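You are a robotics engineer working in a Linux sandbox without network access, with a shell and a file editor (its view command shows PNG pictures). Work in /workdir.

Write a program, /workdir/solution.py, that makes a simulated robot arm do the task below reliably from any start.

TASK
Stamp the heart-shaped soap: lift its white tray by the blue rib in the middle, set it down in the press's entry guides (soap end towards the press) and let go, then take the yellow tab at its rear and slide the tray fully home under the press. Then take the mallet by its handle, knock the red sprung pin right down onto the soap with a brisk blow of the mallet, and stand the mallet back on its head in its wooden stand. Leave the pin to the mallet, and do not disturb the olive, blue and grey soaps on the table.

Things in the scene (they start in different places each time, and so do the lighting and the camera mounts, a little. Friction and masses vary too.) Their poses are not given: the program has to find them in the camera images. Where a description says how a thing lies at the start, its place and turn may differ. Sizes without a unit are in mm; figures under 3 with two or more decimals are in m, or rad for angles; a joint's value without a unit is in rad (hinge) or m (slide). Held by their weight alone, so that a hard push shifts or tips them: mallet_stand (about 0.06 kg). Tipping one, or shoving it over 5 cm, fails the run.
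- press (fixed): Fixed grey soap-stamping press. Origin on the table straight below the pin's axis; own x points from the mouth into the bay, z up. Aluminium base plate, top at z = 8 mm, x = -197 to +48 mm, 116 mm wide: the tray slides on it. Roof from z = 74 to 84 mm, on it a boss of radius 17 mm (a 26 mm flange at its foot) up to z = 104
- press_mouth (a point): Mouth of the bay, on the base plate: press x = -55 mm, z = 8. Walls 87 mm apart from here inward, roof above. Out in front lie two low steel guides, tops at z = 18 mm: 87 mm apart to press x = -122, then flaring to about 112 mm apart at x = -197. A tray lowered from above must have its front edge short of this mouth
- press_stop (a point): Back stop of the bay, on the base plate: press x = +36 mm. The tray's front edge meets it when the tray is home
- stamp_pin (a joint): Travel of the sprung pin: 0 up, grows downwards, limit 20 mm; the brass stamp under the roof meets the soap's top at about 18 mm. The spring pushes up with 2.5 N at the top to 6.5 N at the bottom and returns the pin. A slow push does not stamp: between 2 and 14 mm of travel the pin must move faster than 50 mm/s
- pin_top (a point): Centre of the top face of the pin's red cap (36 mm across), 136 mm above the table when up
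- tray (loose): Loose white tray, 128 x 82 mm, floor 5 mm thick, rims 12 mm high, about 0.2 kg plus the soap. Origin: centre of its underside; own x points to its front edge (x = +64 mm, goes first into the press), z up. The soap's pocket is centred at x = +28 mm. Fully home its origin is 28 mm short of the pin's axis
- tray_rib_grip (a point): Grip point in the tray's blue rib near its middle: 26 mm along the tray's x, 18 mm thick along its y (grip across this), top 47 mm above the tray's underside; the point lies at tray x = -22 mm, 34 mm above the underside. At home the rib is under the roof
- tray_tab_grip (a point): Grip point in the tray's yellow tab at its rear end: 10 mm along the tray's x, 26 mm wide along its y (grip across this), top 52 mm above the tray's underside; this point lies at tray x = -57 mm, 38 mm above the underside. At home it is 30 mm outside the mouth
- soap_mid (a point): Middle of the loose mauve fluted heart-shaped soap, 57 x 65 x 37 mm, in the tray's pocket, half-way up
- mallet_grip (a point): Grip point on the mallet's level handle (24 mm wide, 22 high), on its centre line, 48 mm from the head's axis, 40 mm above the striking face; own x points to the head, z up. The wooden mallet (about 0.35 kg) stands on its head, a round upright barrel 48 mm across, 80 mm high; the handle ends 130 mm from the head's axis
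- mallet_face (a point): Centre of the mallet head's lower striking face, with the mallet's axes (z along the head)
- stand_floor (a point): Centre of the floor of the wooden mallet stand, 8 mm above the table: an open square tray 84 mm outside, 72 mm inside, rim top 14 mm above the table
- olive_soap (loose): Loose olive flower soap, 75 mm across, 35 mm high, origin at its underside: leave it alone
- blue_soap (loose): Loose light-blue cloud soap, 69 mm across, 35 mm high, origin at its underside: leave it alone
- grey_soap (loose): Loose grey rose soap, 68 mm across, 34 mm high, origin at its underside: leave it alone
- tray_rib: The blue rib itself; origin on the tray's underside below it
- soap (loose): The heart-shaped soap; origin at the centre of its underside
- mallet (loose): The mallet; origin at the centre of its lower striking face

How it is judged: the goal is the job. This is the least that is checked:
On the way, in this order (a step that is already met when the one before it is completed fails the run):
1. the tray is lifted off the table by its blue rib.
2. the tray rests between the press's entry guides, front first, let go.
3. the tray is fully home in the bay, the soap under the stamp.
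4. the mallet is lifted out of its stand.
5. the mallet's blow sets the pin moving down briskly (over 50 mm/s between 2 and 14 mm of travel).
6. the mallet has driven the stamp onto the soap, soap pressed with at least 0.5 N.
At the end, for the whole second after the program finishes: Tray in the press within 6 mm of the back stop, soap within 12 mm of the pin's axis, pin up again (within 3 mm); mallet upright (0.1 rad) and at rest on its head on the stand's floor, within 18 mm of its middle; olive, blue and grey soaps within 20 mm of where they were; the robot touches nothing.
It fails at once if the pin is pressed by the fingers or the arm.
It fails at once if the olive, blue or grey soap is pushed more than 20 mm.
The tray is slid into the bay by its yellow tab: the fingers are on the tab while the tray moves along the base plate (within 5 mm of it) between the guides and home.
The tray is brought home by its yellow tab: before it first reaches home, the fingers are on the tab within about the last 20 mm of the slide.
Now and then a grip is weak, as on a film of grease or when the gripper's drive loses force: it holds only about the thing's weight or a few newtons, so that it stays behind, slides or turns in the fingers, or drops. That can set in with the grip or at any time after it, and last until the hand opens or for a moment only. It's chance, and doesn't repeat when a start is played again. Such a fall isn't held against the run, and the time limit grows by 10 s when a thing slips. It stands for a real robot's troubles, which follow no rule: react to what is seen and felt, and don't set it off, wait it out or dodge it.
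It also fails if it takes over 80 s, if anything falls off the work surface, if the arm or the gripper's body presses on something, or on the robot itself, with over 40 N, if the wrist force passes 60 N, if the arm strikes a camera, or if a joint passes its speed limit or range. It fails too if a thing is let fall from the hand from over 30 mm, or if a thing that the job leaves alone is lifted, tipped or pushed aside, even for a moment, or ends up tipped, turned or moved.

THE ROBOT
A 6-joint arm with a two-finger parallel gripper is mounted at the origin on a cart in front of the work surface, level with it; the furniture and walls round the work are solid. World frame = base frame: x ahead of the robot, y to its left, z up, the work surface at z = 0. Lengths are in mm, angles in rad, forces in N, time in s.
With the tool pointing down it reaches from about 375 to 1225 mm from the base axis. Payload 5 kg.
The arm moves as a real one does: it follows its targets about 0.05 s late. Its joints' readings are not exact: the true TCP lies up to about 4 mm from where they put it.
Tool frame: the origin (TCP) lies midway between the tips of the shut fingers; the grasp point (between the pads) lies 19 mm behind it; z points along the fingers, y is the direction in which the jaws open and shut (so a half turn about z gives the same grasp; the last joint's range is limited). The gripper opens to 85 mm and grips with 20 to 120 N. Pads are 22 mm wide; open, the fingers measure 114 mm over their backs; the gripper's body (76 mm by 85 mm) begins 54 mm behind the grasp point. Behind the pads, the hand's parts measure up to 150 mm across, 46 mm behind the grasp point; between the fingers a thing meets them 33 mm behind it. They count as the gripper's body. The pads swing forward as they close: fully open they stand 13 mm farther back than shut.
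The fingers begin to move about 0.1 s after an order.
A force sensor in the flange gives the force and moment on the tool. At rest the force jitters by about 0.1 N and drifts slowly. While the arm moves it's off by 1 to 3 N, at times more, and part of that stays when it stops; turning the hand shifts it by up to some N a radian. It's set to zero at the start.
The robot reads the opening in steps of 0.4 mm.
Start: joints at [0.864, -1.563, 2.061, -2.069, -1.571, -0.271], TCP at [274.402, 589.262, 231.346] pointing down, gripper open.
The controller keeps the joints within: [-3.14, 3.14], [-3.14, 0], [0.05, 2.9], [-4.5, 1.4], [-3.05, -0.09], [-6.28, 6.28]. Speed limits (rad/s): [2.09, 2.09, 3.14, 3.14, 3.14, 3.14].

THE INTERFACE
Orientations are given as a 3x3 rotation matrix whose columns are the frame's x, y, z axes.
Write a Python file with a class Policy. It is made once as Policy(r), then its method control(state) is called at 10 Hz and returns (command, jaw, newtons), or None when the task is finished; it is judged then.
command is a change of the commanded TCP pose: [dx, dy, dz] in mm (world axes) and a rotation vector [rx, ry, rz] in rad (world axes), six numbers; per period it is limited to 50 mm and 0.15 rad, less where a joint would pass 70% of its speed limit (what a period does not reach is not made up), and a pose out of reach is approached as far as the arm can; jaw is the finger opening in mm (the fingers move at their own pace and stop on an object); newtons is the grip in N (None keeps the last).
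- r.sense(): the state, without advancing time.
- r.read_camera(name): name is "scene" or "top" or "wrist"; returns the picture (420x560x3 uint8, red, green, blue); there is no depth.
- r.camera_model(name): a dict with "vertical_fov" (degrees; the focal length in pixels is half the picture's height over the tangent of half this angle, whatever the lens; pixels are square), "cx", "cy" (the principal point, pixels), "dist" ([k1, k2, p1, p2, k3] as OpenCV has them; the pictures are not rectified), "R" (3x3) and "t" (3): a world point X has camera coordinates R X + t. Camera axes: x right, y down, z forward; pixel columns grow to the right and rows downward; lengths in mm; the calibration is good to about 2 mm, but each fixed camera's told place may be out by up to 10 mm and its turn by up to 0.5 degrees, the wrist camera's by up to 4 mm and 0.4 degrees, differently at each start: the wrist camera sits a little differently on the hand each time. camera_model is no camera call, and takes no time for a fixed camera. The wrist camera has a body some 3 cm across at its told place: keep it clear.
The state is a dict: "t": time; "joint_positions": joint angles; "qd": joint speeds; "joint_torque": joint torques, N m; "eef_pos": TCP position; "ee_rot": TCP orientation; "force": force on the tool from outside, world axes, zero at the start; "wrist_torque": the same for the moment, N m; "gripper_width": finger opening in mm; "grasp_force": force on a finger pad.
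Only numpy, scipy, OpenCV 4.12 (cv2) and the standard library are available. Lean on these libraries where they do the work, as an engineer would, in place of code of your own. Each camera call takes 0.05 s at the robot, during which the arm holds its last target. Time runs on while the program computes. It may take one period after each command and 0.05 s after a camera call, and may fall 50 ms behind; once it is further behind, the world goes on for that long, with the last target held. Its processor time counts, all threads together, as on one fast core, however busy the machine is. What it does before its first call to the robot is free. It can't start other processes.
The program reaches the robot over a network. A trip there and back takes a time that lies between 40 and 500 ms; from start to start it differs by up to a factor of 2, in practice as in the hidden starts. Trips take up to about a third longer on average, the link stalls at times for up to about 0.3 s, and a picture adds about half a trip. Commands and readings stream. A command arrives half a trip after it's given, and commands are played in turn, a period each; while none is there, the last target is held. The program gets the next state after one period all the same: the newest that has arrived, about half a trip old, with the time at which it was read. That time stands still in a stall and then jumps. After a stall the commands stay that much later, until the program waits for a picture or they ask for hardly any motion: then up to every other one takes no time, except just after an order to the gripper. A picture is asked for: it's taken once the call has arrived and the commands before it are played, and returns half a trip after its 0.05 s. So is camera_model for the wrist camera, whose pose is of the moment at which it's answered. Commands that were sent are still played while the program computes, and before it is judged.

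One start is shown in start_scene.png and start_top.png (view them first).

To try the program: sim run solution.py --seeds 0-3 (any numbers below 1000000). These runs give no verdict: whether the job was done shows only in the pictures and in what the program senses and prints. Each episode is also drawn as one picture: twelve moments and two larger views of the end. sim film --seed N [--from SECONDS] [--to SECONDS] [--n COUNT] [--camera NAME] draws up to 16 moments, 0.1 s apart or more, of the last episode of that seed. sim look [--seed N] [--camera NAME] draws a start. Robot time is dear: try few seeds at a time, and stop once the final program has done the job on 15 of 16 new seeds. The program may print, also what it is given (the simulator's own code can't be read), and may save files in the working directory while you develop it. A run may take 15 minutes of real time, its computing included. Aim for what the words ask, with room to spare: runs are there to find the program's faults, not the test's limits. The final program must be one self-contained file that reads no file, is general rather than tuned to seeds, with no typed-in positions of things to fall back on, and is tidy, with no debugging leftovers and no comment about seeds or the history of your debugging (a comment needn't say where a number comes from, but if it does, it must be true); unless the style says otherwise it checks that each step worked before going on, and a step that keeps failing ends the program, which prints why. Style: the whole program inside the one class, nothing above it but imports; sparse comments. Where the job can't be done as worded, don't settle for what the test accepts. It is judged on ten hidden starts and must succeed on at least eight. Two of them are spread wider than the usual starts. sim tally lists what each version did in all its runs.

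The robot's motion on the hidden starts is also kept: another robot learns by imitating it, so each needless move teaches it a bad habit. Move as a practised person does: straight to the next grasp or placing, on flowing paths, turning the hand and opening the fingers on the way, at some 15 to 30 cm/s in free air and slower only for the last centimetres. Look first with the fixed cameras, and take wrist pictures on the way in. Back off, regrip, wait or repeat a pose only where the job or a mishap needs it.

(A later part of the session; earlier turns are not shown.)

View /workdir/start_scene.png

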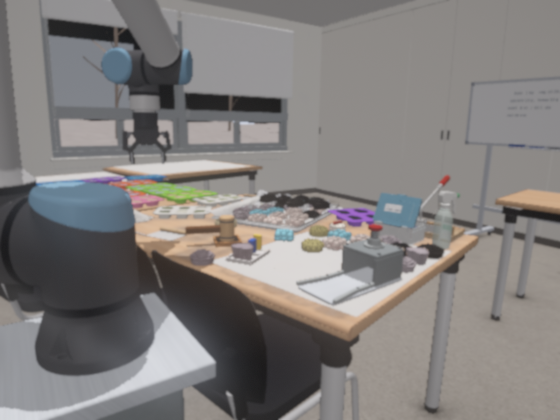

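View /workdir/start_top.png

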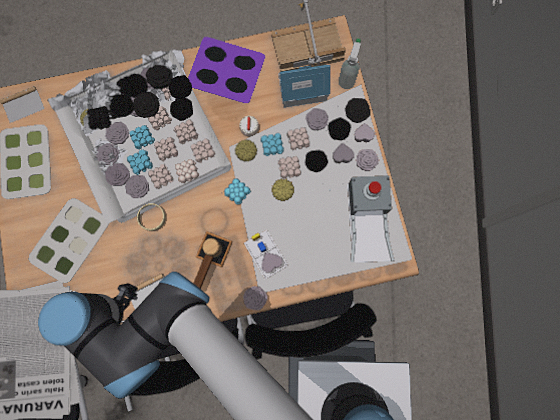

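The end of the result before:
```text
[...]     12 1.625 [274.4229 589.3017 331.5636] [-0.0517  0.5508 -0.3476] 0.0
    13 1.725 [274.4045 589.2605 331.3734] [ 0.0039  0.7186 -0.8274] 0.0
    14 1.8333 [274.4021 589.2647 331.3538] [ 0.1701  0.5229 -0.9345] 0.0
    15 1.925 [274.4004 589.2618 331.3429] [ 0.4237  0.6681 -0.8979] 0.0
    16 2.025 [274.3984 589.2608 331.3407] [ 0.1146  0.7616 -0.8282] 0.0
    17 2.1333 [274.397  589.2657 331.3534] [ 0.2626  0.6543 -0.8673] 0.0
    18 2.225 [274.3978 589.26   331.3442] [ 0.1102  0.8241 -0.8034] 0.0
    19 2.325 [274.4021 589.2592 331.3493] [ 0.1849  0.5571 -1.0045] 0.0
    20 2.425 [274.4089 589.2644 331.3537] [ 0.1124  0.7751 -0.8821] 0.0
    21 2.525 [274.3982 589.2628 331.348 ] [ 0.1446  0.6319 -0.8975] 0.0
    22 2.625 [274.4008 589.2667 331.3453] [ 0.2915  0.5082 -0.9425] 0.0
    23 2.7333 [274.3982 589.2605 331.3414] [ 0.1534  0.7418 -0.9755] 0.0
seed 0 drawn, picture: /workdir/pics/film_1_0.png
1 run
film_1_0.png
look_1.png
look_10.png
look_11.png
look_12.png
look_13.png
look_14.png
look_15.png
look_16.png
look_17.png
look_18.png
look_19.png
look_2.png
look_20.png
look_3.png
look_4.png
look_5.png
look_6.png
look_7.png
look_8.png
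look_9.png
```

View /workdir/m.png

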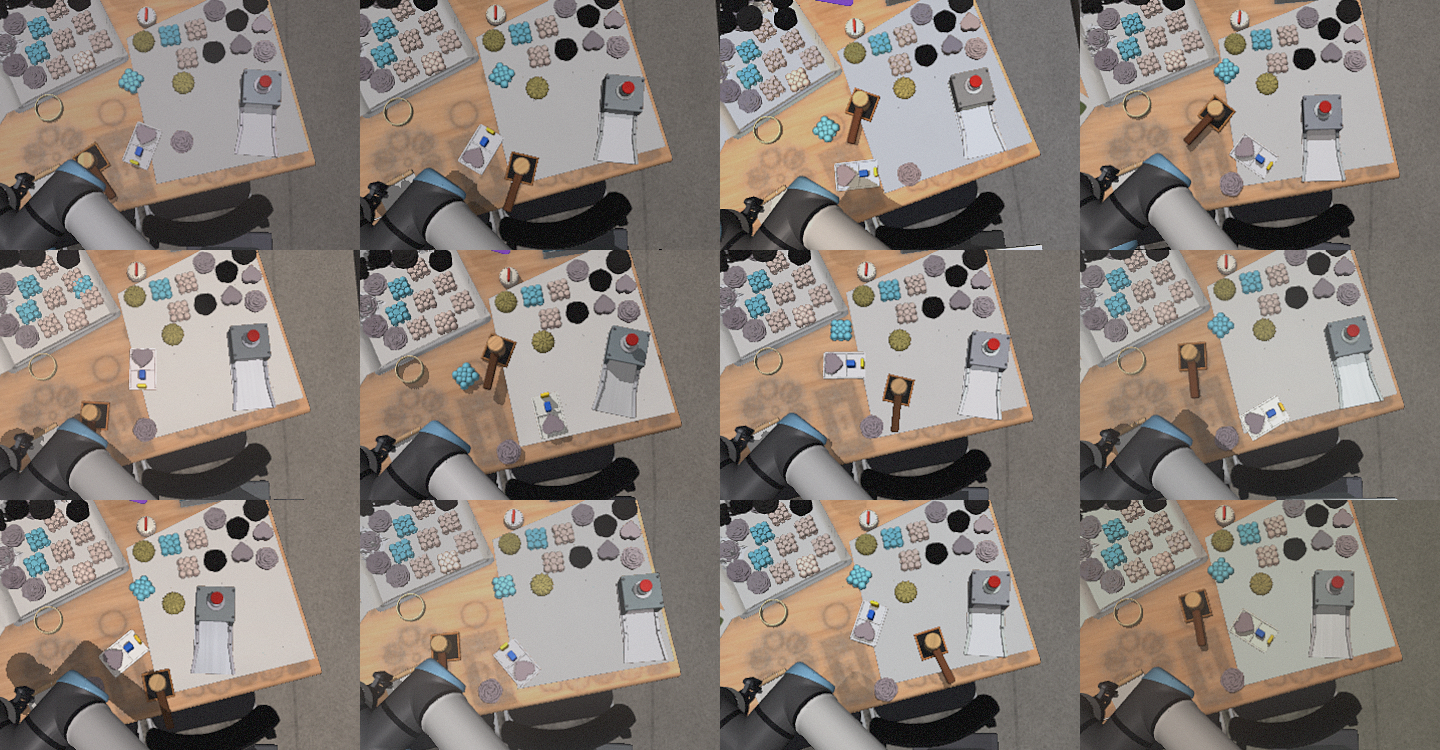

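```bash
cd /workdir; python3 -c "
import cv2,numpy as np
im=[cv2.resize(cv2.imread(f'pics/look_{i}.png')[155:320,170:430],None,fx=3.5,fy=3.5,interpolation=cv2.INTER_CUBIC) for i in (1,5,14,9)]
cv2.imwrite('m.png',np.vstack([np.hstack(im[k:k+2]) for k in (0,2)]))
cv2.imwrite('m2.png',cv2.resize(cv2.imread('pics/look_7.png'),None,fx=3,fy=3,interpolation=cv2.INTER_CUBIC))
"; for s in $(seq 18 59); do sim look --seed $s --camera top; done >/dev/null; ls pics | wc -l
```

View /workdir/m.png

View /workdir/m2.png

```text
63
```

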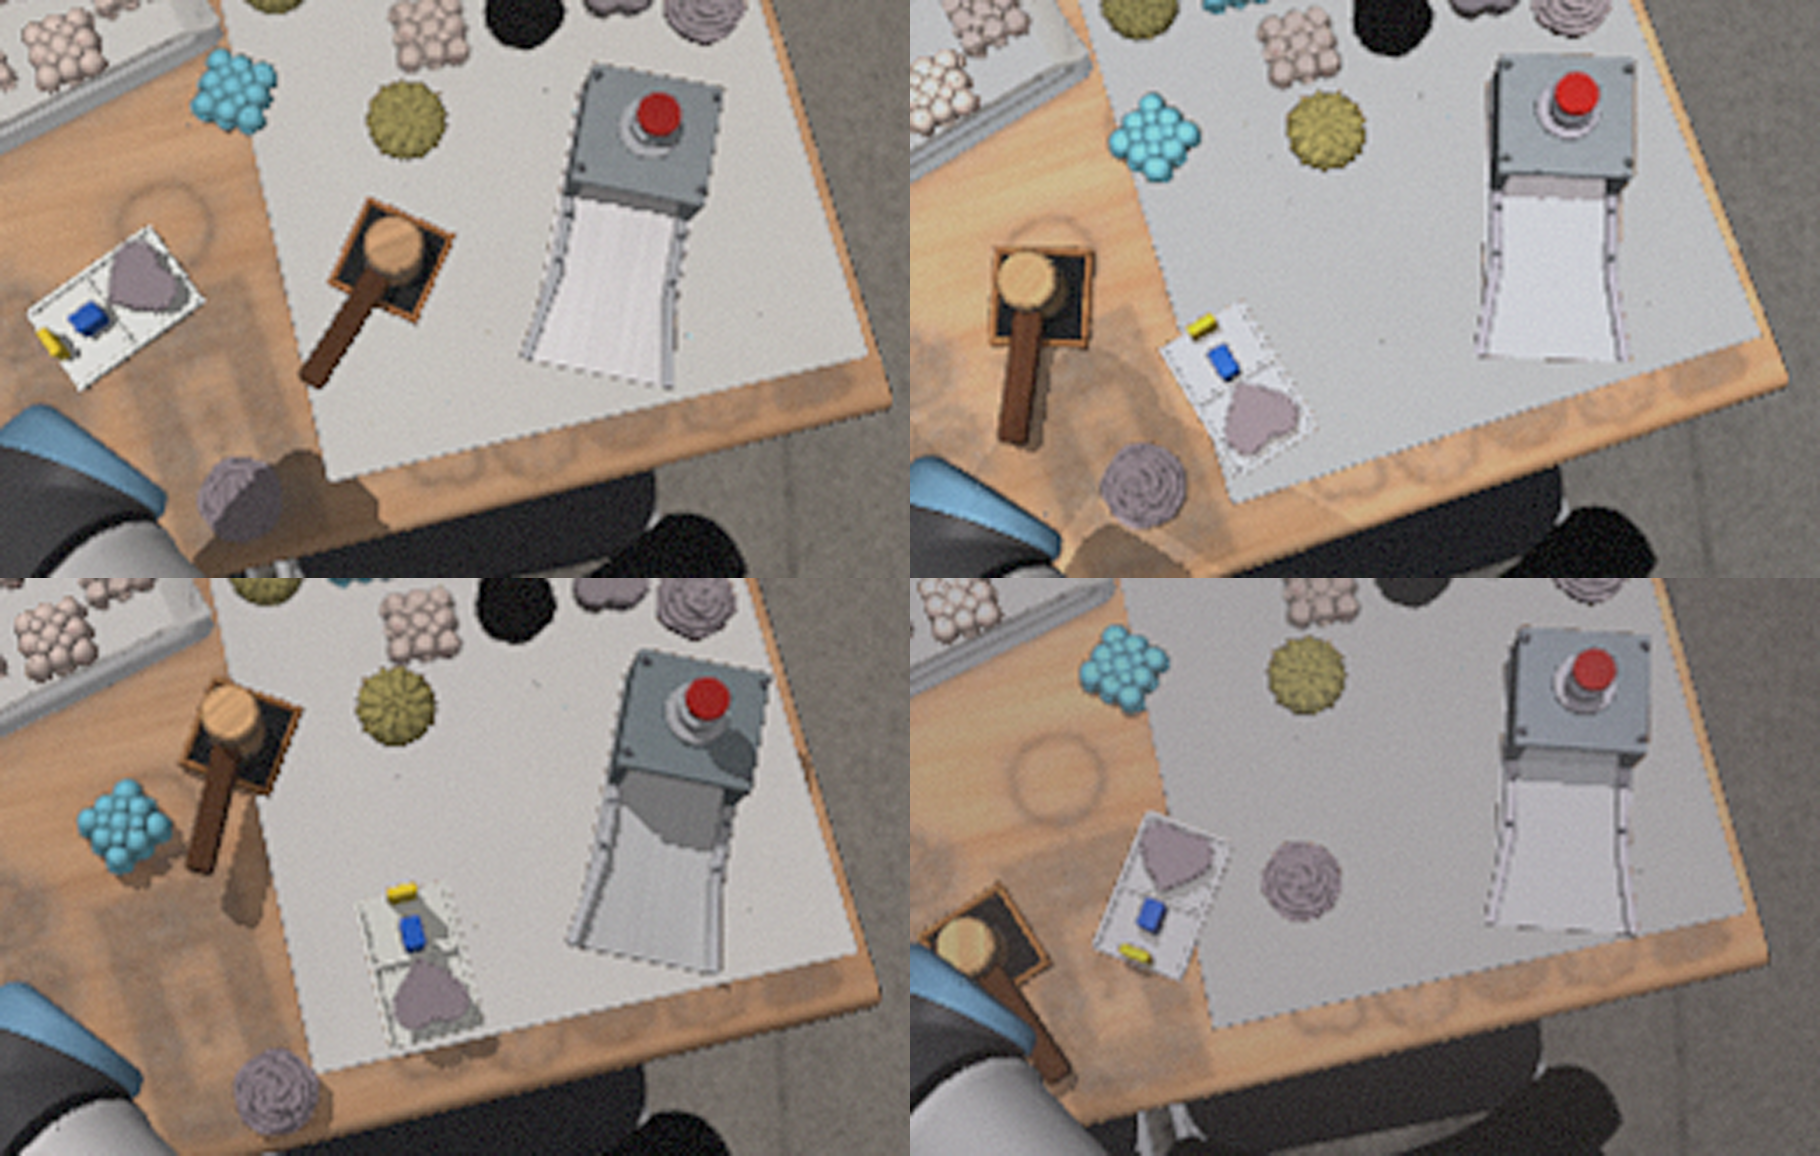

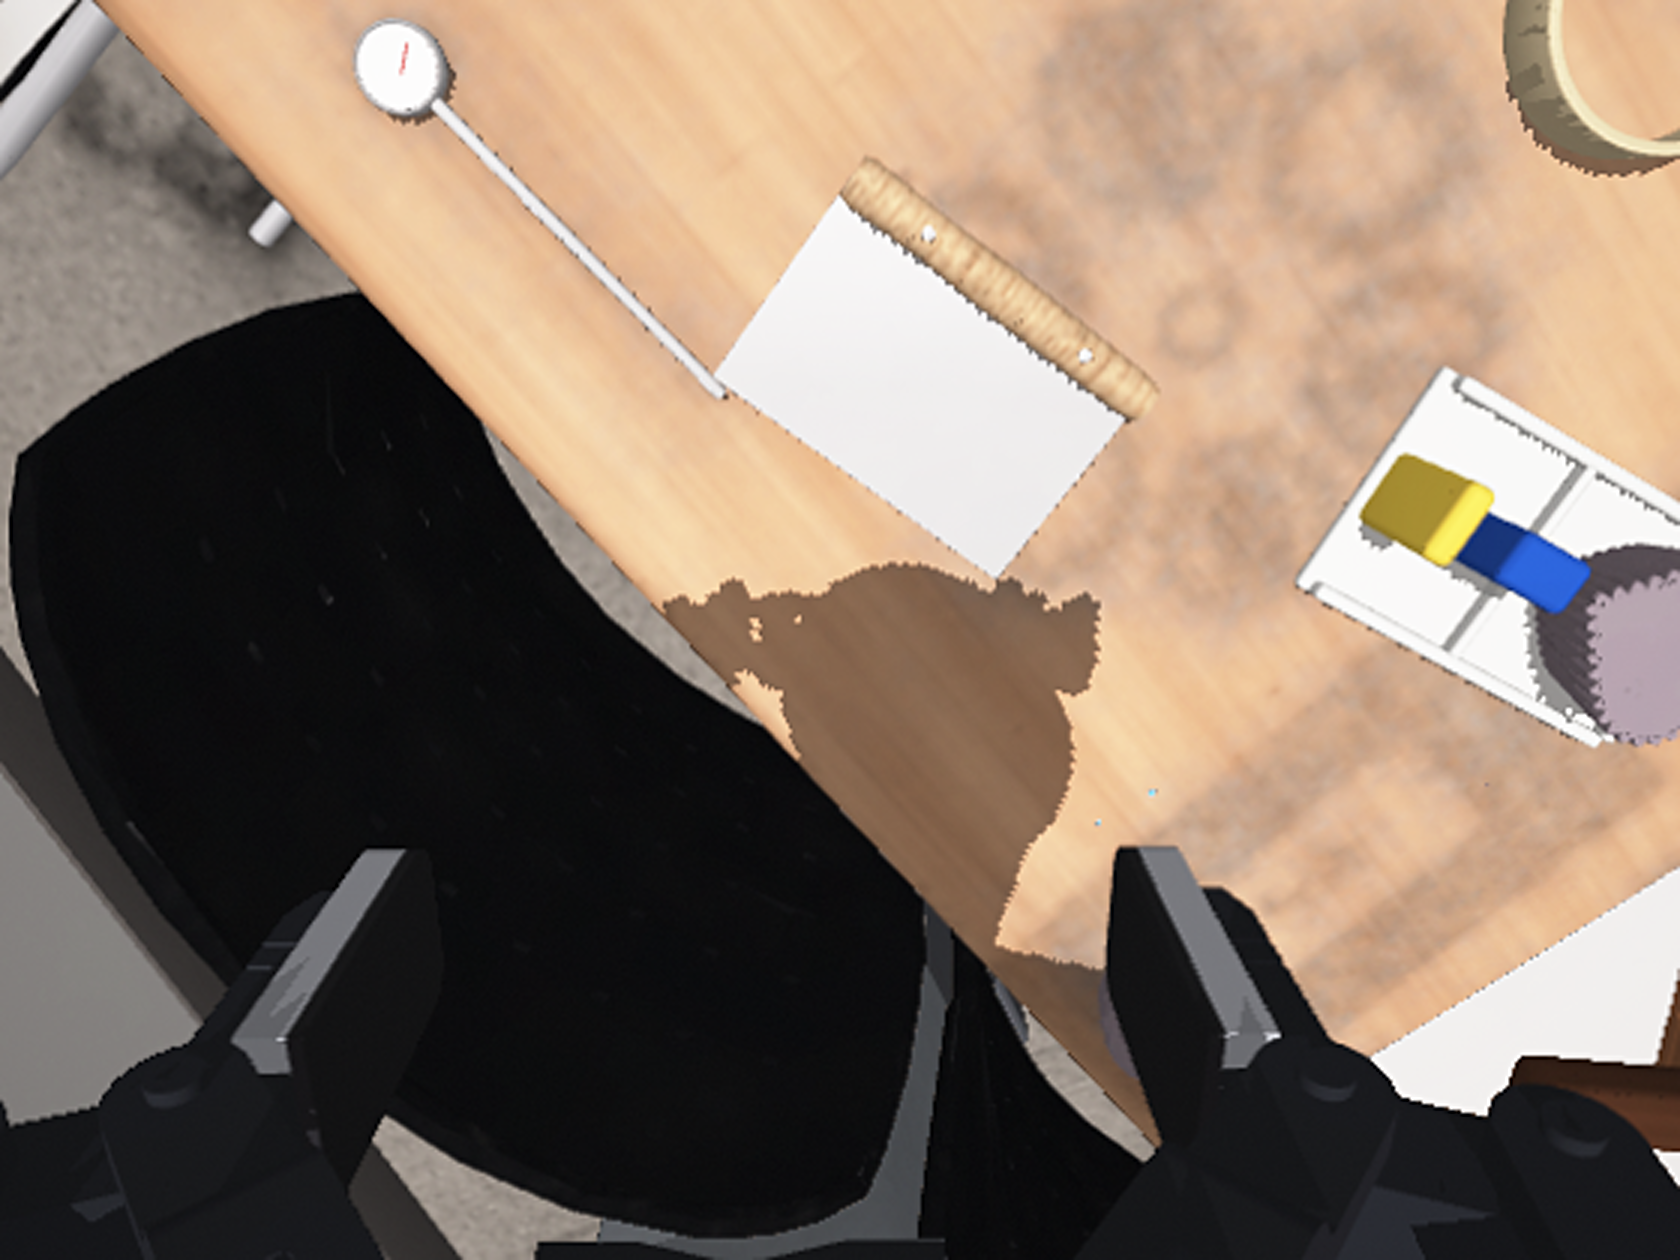

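```bash
cd /workdir; cat > geo.py <<'E'
import numpy as np,cv2,pickle
def K(m):
    f=210/np.tan(np.radians(m['vertical_fov'])/2); return np.array([[f,0,m['cx']],[0,f,m['cy']],[0,0,1]])
def back(m,uv,z):
    n=cv2.undistortPoints(np.array(uv,float).reshape(-1,1,2),K(m),m['dist']).reshape(-1,2)
    d=np.c_[n,np.ones(len(n))]@m['R']; c=-m['R'].T@m['t']
    return c+d*((z-c[2])/d[:,2])[:,None]
def proj(m,X):
    return cv2.projectPoints(np.array(X,float).reshape(-1,3),cv2.Rodrigues(m['R'])[0],m['t'],K(m),m['dist'])[0].reshape(-1,2)
E
python3 -c "
from geo import *
m=pickle.load(open('d/p0.pkl','rb'))['top'][0]
f=lambda u,v:(170+u/3.5-.4,155+v/3.5-.4)
for n,u,v,z in [('rib',88,318,45),('tab',50,342,50),('pin',658,114,136),('pl',525,358,8),('pr',672,386,8),('head',393,243,88),('hend',314,380,55)]: print(n,back(m,f(u,v),z))
print(back(m,[(424,270),(347,12),(180,315),(0,210),(215,140)],0))
"
```

```text
rib [[475.9301649  475.49994847  45.        ]]
tab [[455.55928367 504.90583701  50.        ]]
pin [[626.01516172  15.48939343 136.        ]]
pl [[446.65889    112.61422026   8.        ]]
pr [[423.18826575 -10.49809626   8.        ]]
head [[531.14141925 224.26875543  88.        ]]
hend [[423.87808346 288.42828805  55.        ]]
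[[ 409.11556955 -194.93642446    0.        ]
 [1253.29855202    9.63997948    0.        ]
 [ 279.48434228  518.81764739    0.        ]
 [ 589.38968279 1067.92366678    0.        ]
 [ 812.27774579  432.1387117     0.        ]]
```

```bash
cd /workdir; cat > survey.py <<'E'
import numpy as np, pickle
from scipy.spatial.transform import Rotation as Ro
class Policy:
    def __init__(s,r):
        s.r=r; s.st=r.sense(); s.p=np.array(s.st['eef_pos']); s.yaw=np.arctan2(s.st['ee_rot'][1,0],s.st['ee_rot'][0,0]); s.g=s.run(); s.o=[]
    def go(s,p,yaw):
        p=np.array(p,float); d=p-s.p; a=yaw-s.yaw
        n=int(max(np.linalg.norm(d)/16,abs(a)/.07,5)); u=np.linspace(0,1,n+1); u=np.diff(u*u*(3-2*u))
        for k in u: yield (np.r_[d*k,0,0,a*k],85,40)
        s.p=p;s.yaw=yaw
        for k in range(2): yield (np.zeros(6),85,40)
        s.snap()
    def snap(s):
        im=s.r.read_camera('wrist'); m=s.r.camera_model('wrist'); s.o.append((im,m,s.r.sense()))
    def run(s):
        s.snap()
        for p,y in [((476,475,110),-.96),((476,475,70),-.96),((470,60,160),-.19),((470,45,110),-.19),((490,249,160),-.54),((490,249,110),-.54)]:
            yield from s.go(p,y)
            if p[0]==470: s.o.append((s.r.read_camera('top'),s.r.camera_model('top'),s.r.sense()))
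        pickle.dump(s.o,open('d/s0.pkl','wb'))
    def control(s,st):
        s.st=st; return next(s.g,None)
E
sim run survey.py --seeds 0; python3 -c "
from geo import *
o=pickle.load(open('d/s0.pkl','rb'))
im=[x[0][...,::-1] for x in o]
cv2.imwrite('m.png',np.vstack([np.hstack(im[k:k+3]) for k in (0,3,6)]))
"
```

View /workdir/m.png

```text
seed 0: ran (12.78 s)
  peaks (forces smoothed over 0.04 s; joint_speed as a share of its limit): {'wrist_N': 3.98, 'joint_speed': 0.29}
seed 0 drawn, picture: /workdir/pics/film_2_0.png
1 run
```

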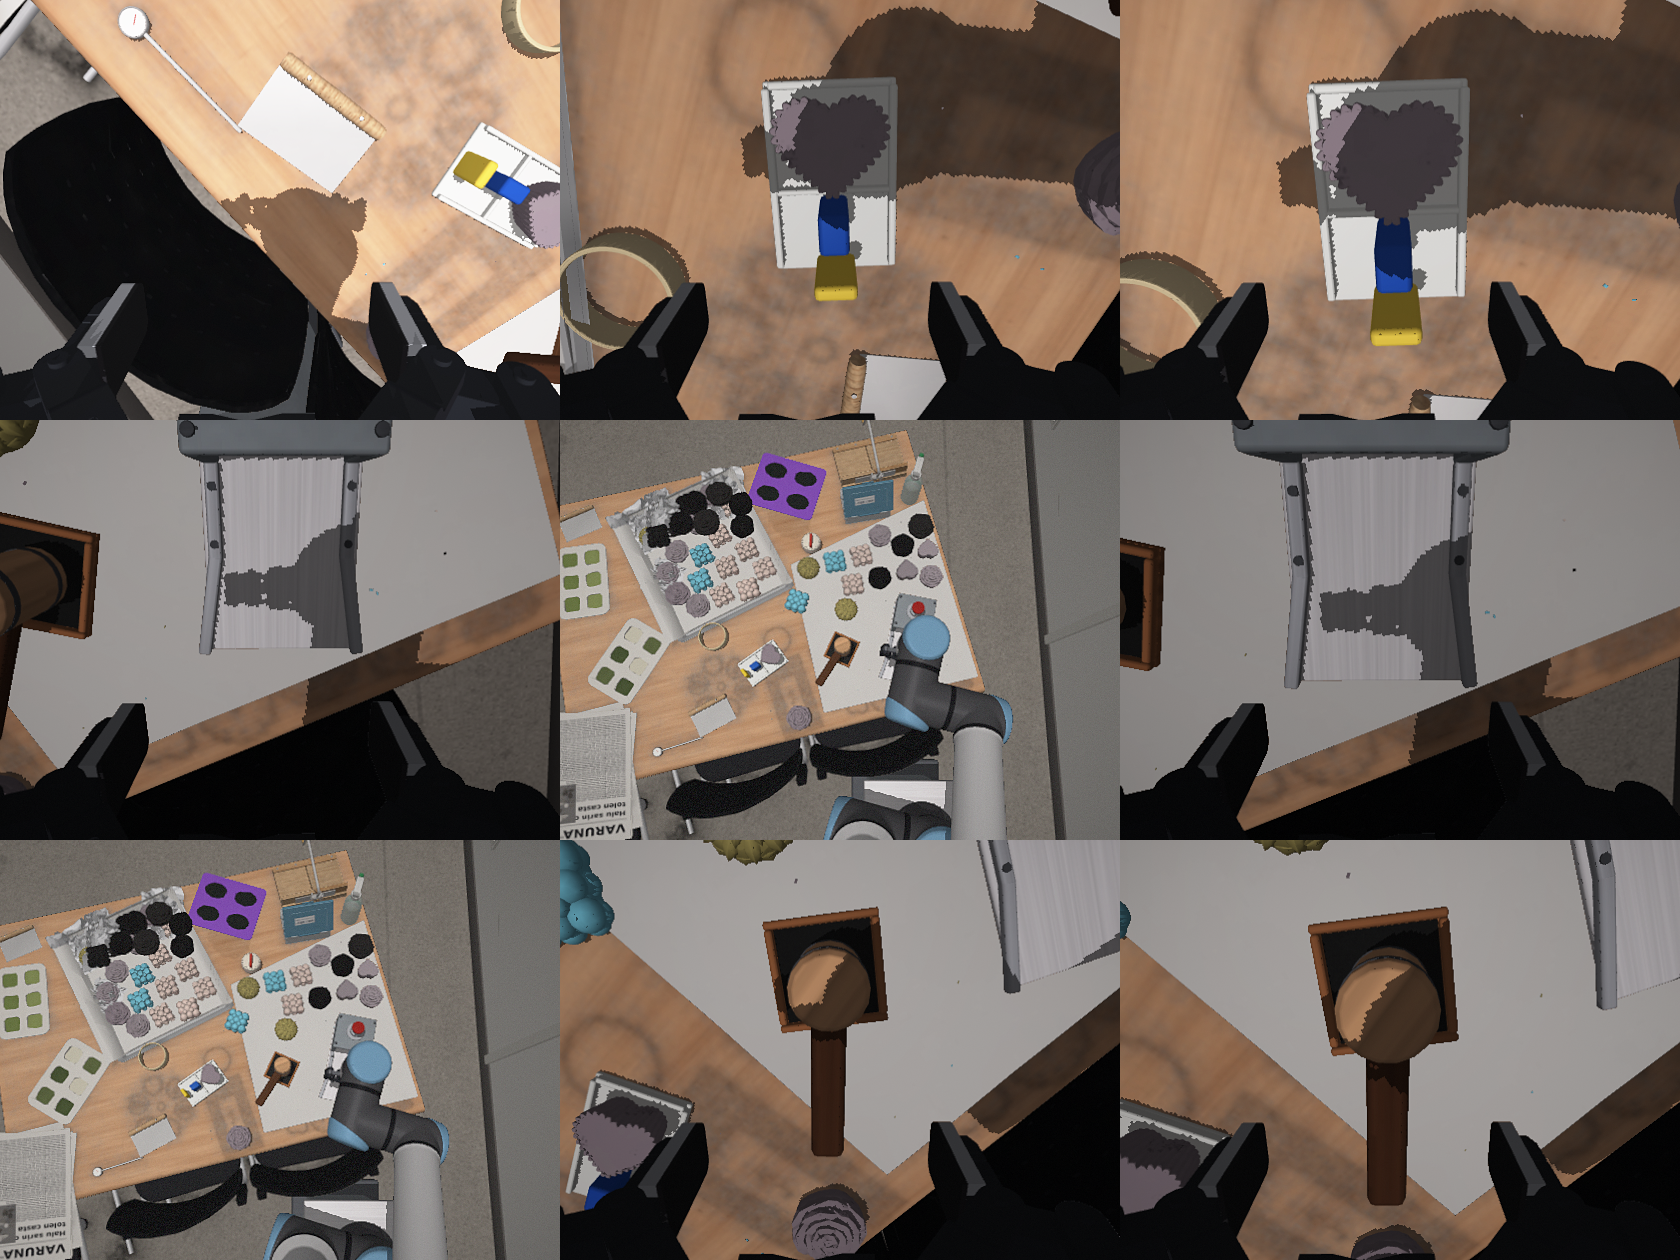

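```bash
cd /workdir; python3 -c "
from geo import *
o=pickle.load(open('d/s0.pkl','rb'))
g=lambda im:(255*(im[...,::-1]/255.)**.6).astype('uint8')
z=lambda im,f:cv2.resize(g(im),None,fx=f,fy=f,interpolation=cv2.INTER_CUBIC)
cv2.imwrite('m.png',np.hstack([z(o[2][0][60:360,170:370],4),z(o[8][0][60:380,170:370],4)[:1200]]))
cv2.imwrite('m2.png',np.hstack([z(o[3][0][:280,160:410],3.5),z(o[5][0][:280,100:400],3.5)]))
"
```

View /workdir/m.png

View /workdir/m2.png

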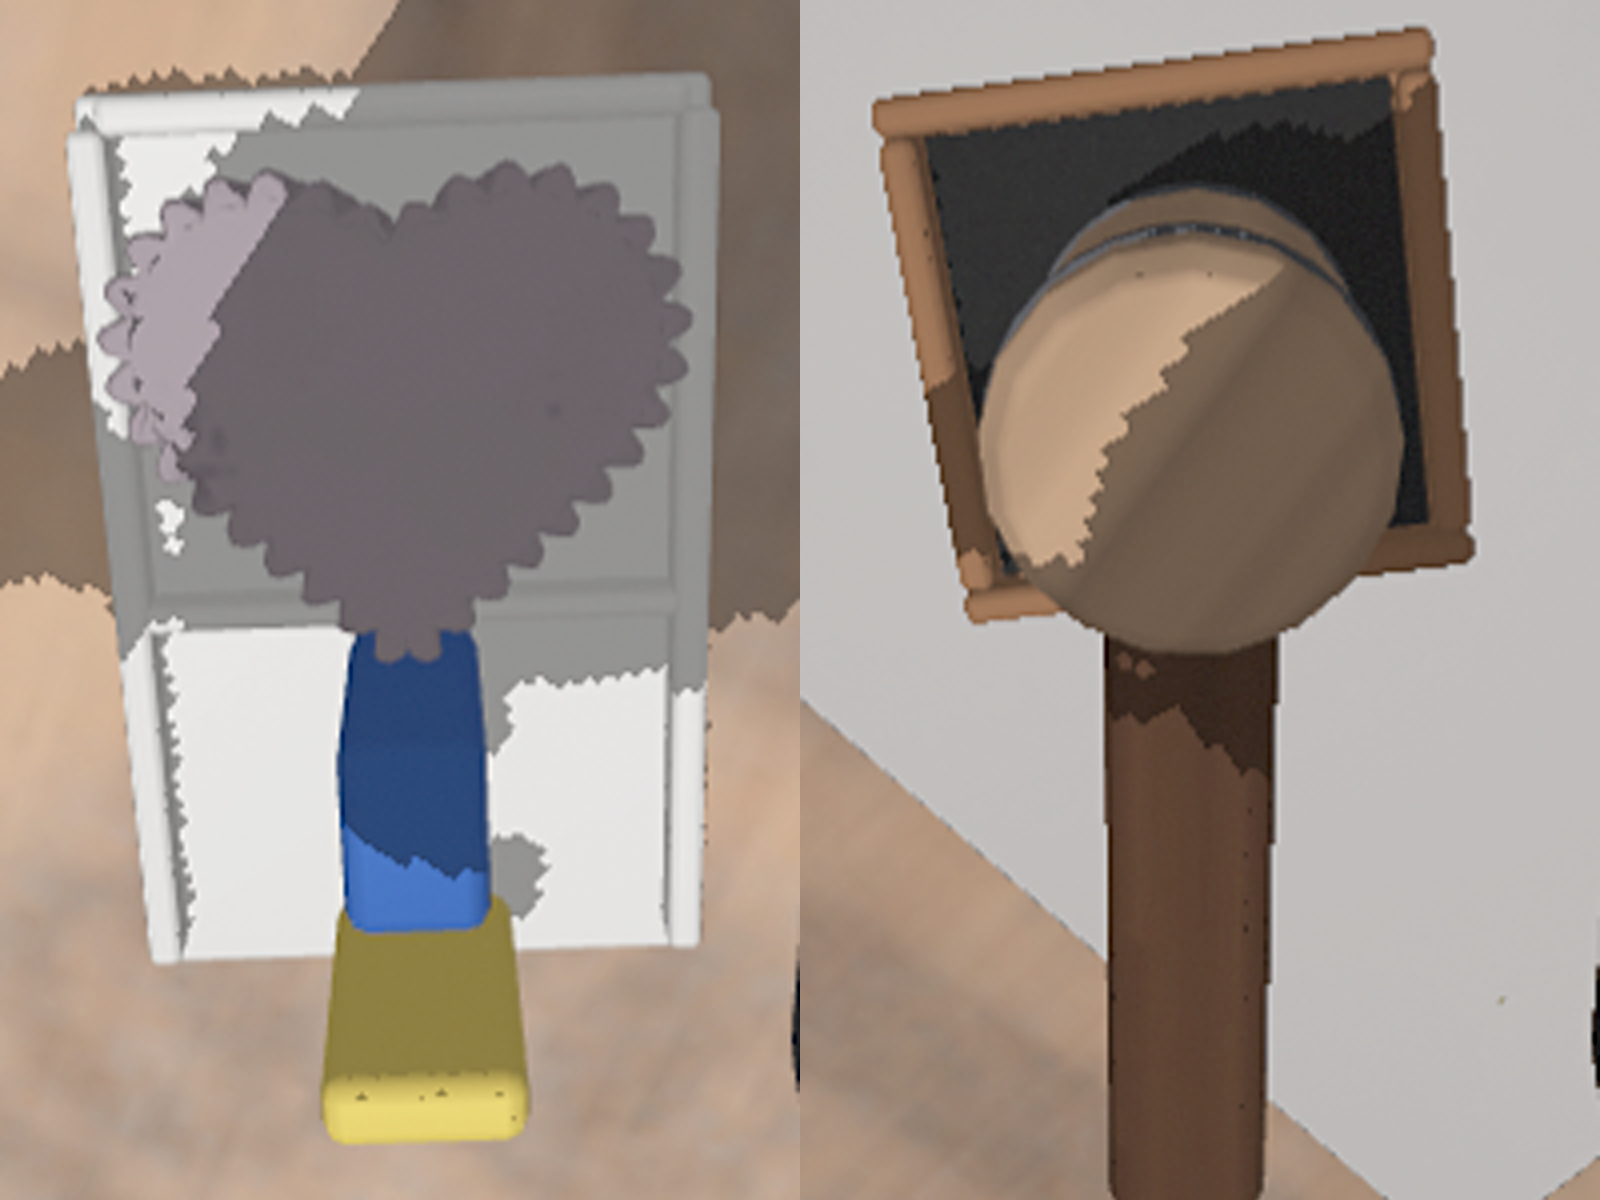

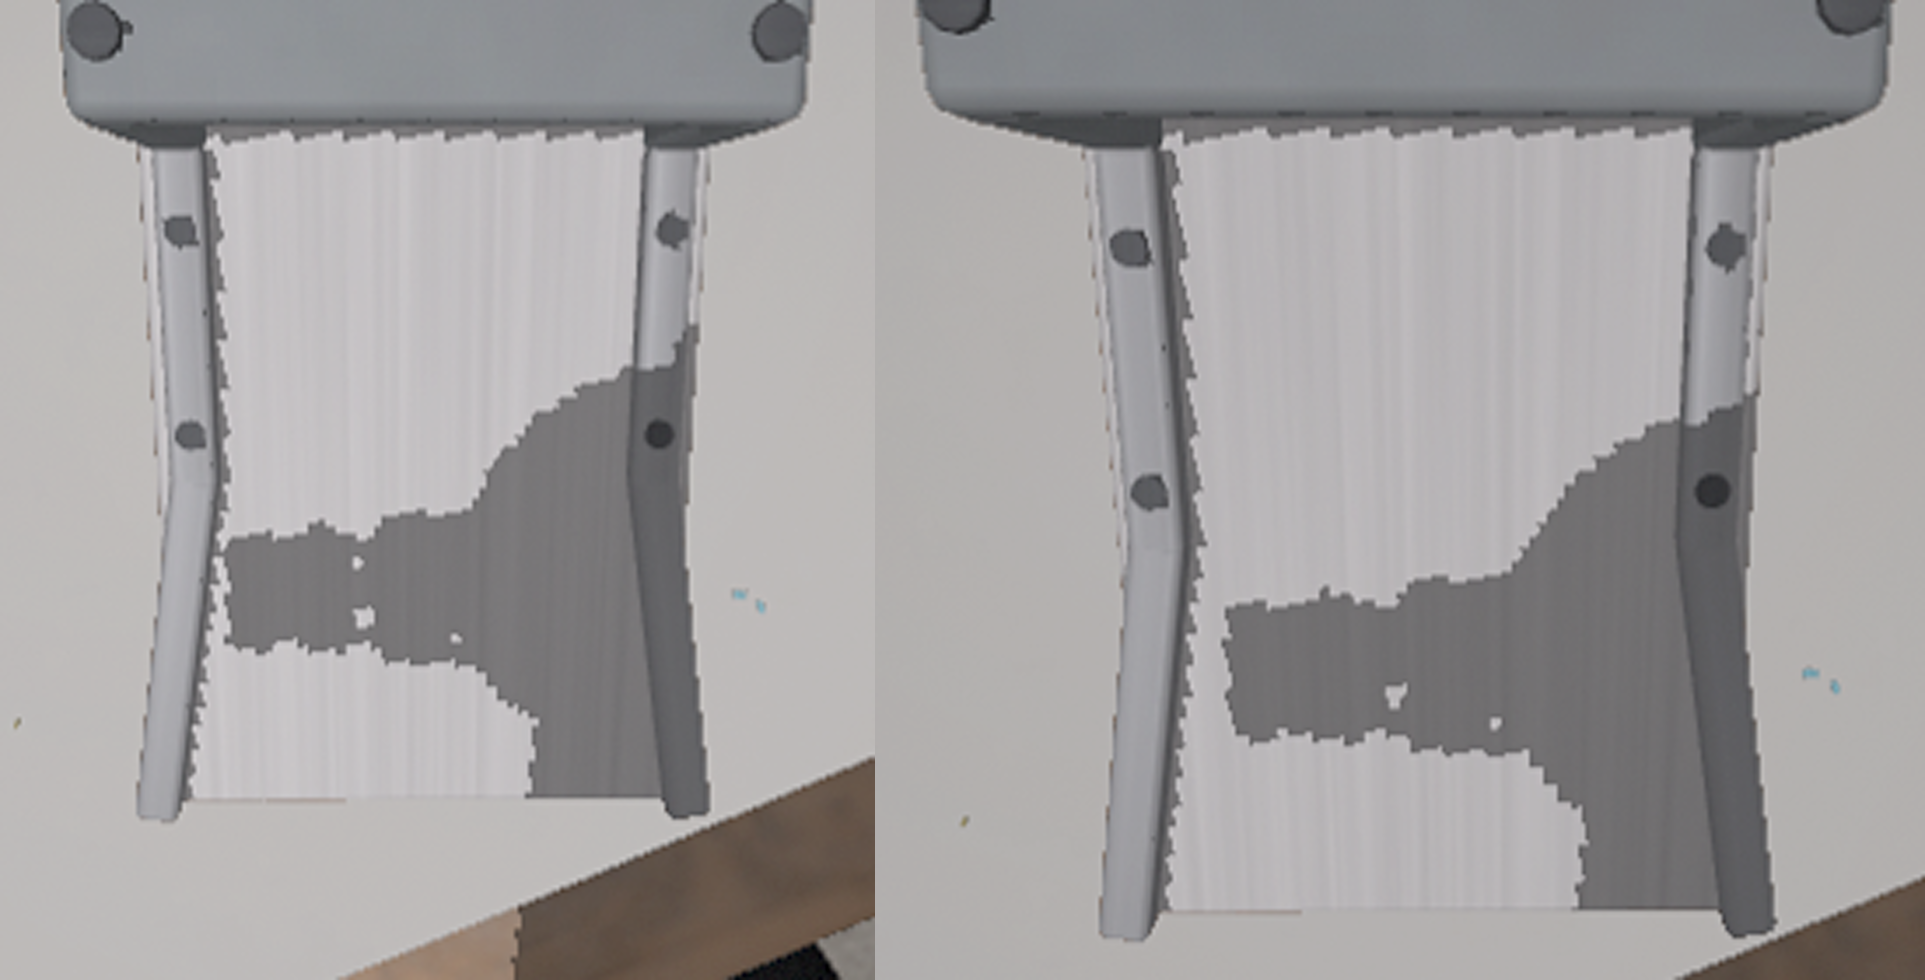

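```bash
cd /workdir; cat > meas.py <<'E'
from geo import *
np.set_printoptions(precision=1,suppress=True)
o=pickle.load(open('d/s0.pkl','rb'))
a=lambda u,v:(160+(u+.5)/3.5-.5,(v+.5)/3.5-.5)
b=lambda u,v:(100+(u-875+.5)/3.5-.5,(v+.5)/3.5-.5)
for m,f,S,o2 in [(o[3][1],a,[(180,231),(672,230),(190,435),(659,434)],[('endL',158,818,18),('endR',688,815,18),('plate',420,798,8),('rsL',95,30,86),('rsR',779,31,86),('roofL',63,60,82),('roofR',809,60,82),('roofF',430,120,76),('wallfoot',180,148,18),('inL',213,480,8),('inR',629,480,8),('pL',146,230,7),('pR',705,230,7)]),
  (o[5][1],b,[(1130,247),(1726,246),(1149,492),(1712,491)],[('endL',1125,938,18),('endR',1748,935,18),('plate',1420,910,8),('roofF',1420,112,76),('wallfoot',1130,148,18)])]:
    P=back(m,[f(*s) for s in S],19); c=P.mean(0); x=(P[0]+P[1]-P[2]-P[3]); y=P[0]+P[2]-P[1]-P[3]; y/=np.linalg.norm(y); x=np.cross(y,[0,0,1]); R=np.c_[x,y,[0,0,1]]; c[2]=0
    print(c,np.arctan2(x[1],x[0])*57.3); print((P-c)@R)
    for n,u,v,z in o2: print(n,(back(m,f(u,v),z)-c)@R)
mt=o[4][1]
g=lambda im:(255*(im[...,::-1]/255.)**.7).astype('uint8')
# rectified top view at the roof's height
im=pickle.load(open('d/p0.pkl','rb'))['top'][1]
gx,gy=np.meshgrid(np.arange(-130,130,.25),np.arange(-90,90,.25))
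pin=back(mt,(170+658/3.5-.4,155+114/3.5-.4),136)[0]; pin[2]=0
print((pin-c)@R)
uv=proj(mt,np.c_[gx.ravel(),gy.ravel(),np.full(gx.size,84)]@R.T+pin).astype('f4')
cv2.imwrite('m.png',cv2.remap(g(im),uv.reshape(*gx.shape,2),None,cv2.INTER_CUBIC))
m=o[2][1]; t=lambda u,v:(170+(u+.5)/4-.5,60+(v+.5)/4-.5)
P=back(m,[t(152,962),t(698,945)],8); y=P[0]-P[1]; print(np.linalg.norm(y)); y/=np.linalg.norm(y); R=np.c_[np.cross(y,[0,0,1]),y,[0,0,1]]; c=P.mean(0)+64*R[:,0]; c[2]=0
for n,u,v,z in [('fl',75,95,5),('fr',712,72,5),('rimL',68,135,12),('rimR',718,112,12),('div',250,610,10),('div',600,598,10),('ribrear',420,931,46),('ribL',338,770,45),('ribR',487,770,45),('tab',425,1141,51),('tabL',322,1100,50),('tabR',529,1095,50),('soap',410,660,42),('soapf',510,160,42),('soapL',100,335,42),('soapR',692,318,42)]: print(n,(back(m,t(u,v),z)-c)@R)
m=o[8][1]; t=lambda u,v:(170+(u-800+.5)/4-.5,60+(v+.5)/4-.5)
P=back(m,[t(980,440),t(1402,440),t(1190,653),t(1190,240)],86); print(P,np.linalg.norm(P[0]-P[1]),np.linalg.norm(P[2]-P[3]))
P=back(m,[t(1110,1180),t(1264,1180),t(1186,1203)],57); print(P,np.linalg.norm(P[0]-P[1]))
P=back(m,[t(872,102),t(1432,27),t(1475,560),t(968,624)],12); print(P,np.linalg.norm(P-np.roll(P,1,0),axis=1),P.mean(0))
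E
python3 meas.py
```

View /workdir/m.png

```text
[530.6  35.9   0. ] -10.768158896018981
[[ 19.9  48.3  19. ]
 [ 19.9 -48.5  19. ]
 [-19.9  48.4  19. ]
 [-19.9 -48.2  19. ]]
endL [[-106.2   60.5   18. ]]
endR [[-105.7  -59.8   18. ]]
plate [[-105.7    0.9    8. ]]
rsL [[47.3 48.3 86. ]]
rsR [[ 46.9 -50.1  86. ]]
roofL [[43.8 54.2 82. ]]
roofR [[ 43.5 -55.8  82. ]]
roofF [[35.9 -0.  76. ]]
wallfoot [[35.2 47.6 18. ]]
inL [[-31.1  45.7   8. ]]
inR [[-31.3 -44.2   8. ]]
pL [[20.1 57.1  7. ]]
pR [[ 19.9 -57.4   7. ]]
[530.6  35.2   0. ] -10.799405801624433
[[ 20.   48.3  19. ]
 [ 20.  -48.6  19. ]
 [-20.   48.5  19. ]
 [-20.  -48.3  19. ]]
endL [[-106.8   60.6   18. ]]
endR [[-106.2  -59.7   18. ]]
plate [[-106.     4.1    8. ]]
roofF [[35.8 -2.1 76. ]]
wallfoot [[35.1 47.3 18. ]]
[97.4 -1.5  0. ]
82.84678233971432
fl [[62.4 40.   5. ]]
fr [[ 62.2 -41.2   5. ]]
rimL [[57.8 39.8 12. ]]
rimR [[ 57.7 -40.9  12. ]]
div [[-6.7 22.1 10. ]]
div [[ -6.7 -26.4  10. ]]
ribrear [[-36.   -0.6  46. ]]
ribL [[-14.3   8.4  45. ]]
ribR [[-14.9  -9.3  45. ]]
tab [[-63.2  -0.2  51. ]]
tabL [[-57.3  12.5  50. ]]
tabR [[-57.5 -13.4  50. ]]
soap [[-1.7 -0.7 42. ]]
soapf [[ 55.2 -13.6  42. ]]
soapL [[38.1 31.9 42. ]]
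soapR [[ 37.7 -33.2  42. ]]
[[534.  243.8  86. ]
 [510.2 204.   86. ]
 [500.6 237.2  86. ]
 [540.7 212.7  86. ]] 46.36026713028634 46.96305362673658
[[422.6 299.9  57. ]
 [410.5 279.6  57. ]
 [412.9 292.2  57. ]] 23.618184684580196
[[575.  249.   12. ]
 [541.6 172.8  12. ]
 [465.6 206.1  12. ]
 [498.8 283.2  12. ]] [83.5 83.2 82.9 83.9] [520.2 227.8  12. ]
```

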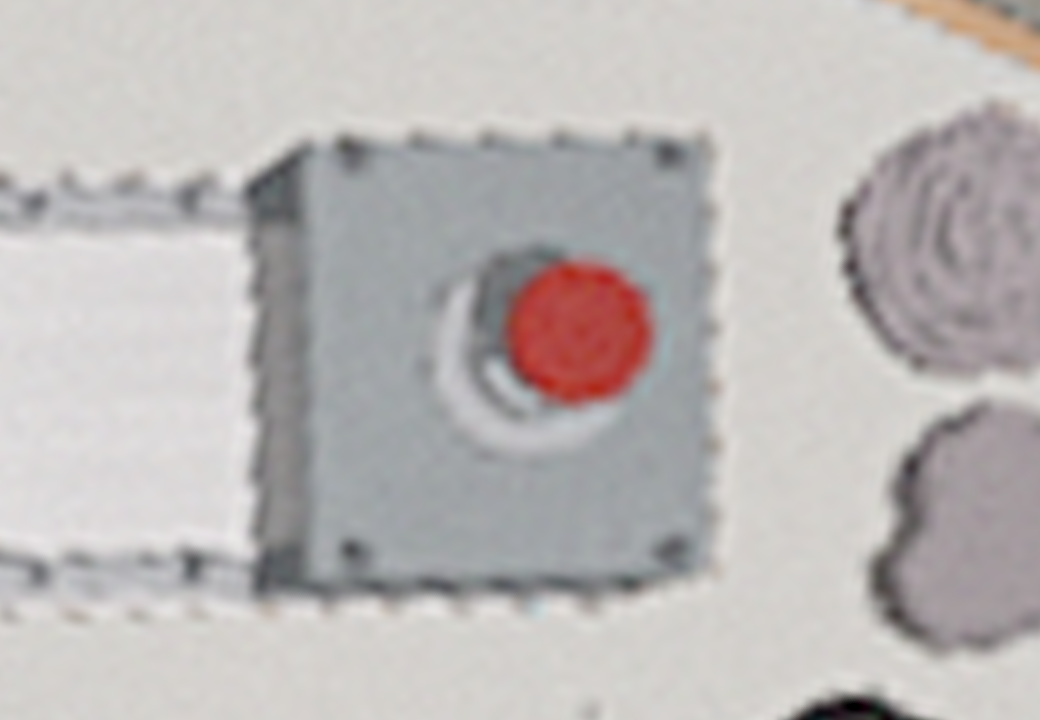

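```bash
cd /workdir; for s in 1 2 3 4 5 6 7; do sim look --seed $s --camera wrist; done; python3 -c "
from geo import *
o=pickle.load(open('d/s0.pkl','rb'))
g=lambda im:(255*(im/255.)**.6).astype('uint8')
z=lambda im,f:cv2.resize(g(im),None,fx=f,fy=f,interpolation=cv2.INTER_CUBIC)
im=o[0][0][...,::-1]
cv2.imwrite('m.png',np.hstack([z(im[270:390,60:160],8),z(im[270:390,355:455],8)]))
im=[g(cv2.imread(f'pics/look_{i}.png')) for i in range(63,69)]
cv2.imwrite('m2.png',np.vstack([np.hstack(im[k:k+3]) for k in (0,3)]))
"
```

View /workdir/m.png

View /workdir/m2.png

```text
picture: /workdir/pics/look_63.png
picture: /workdir/pics/look_64.png
picture: /workdir/pics/look_65.png
picture: /workdir/pics/look_66.png
picture: /workdir/pics/look_67.png
picture: /workdir/pics/look_68.png
picture: /workdir/pics/look_69.png
```

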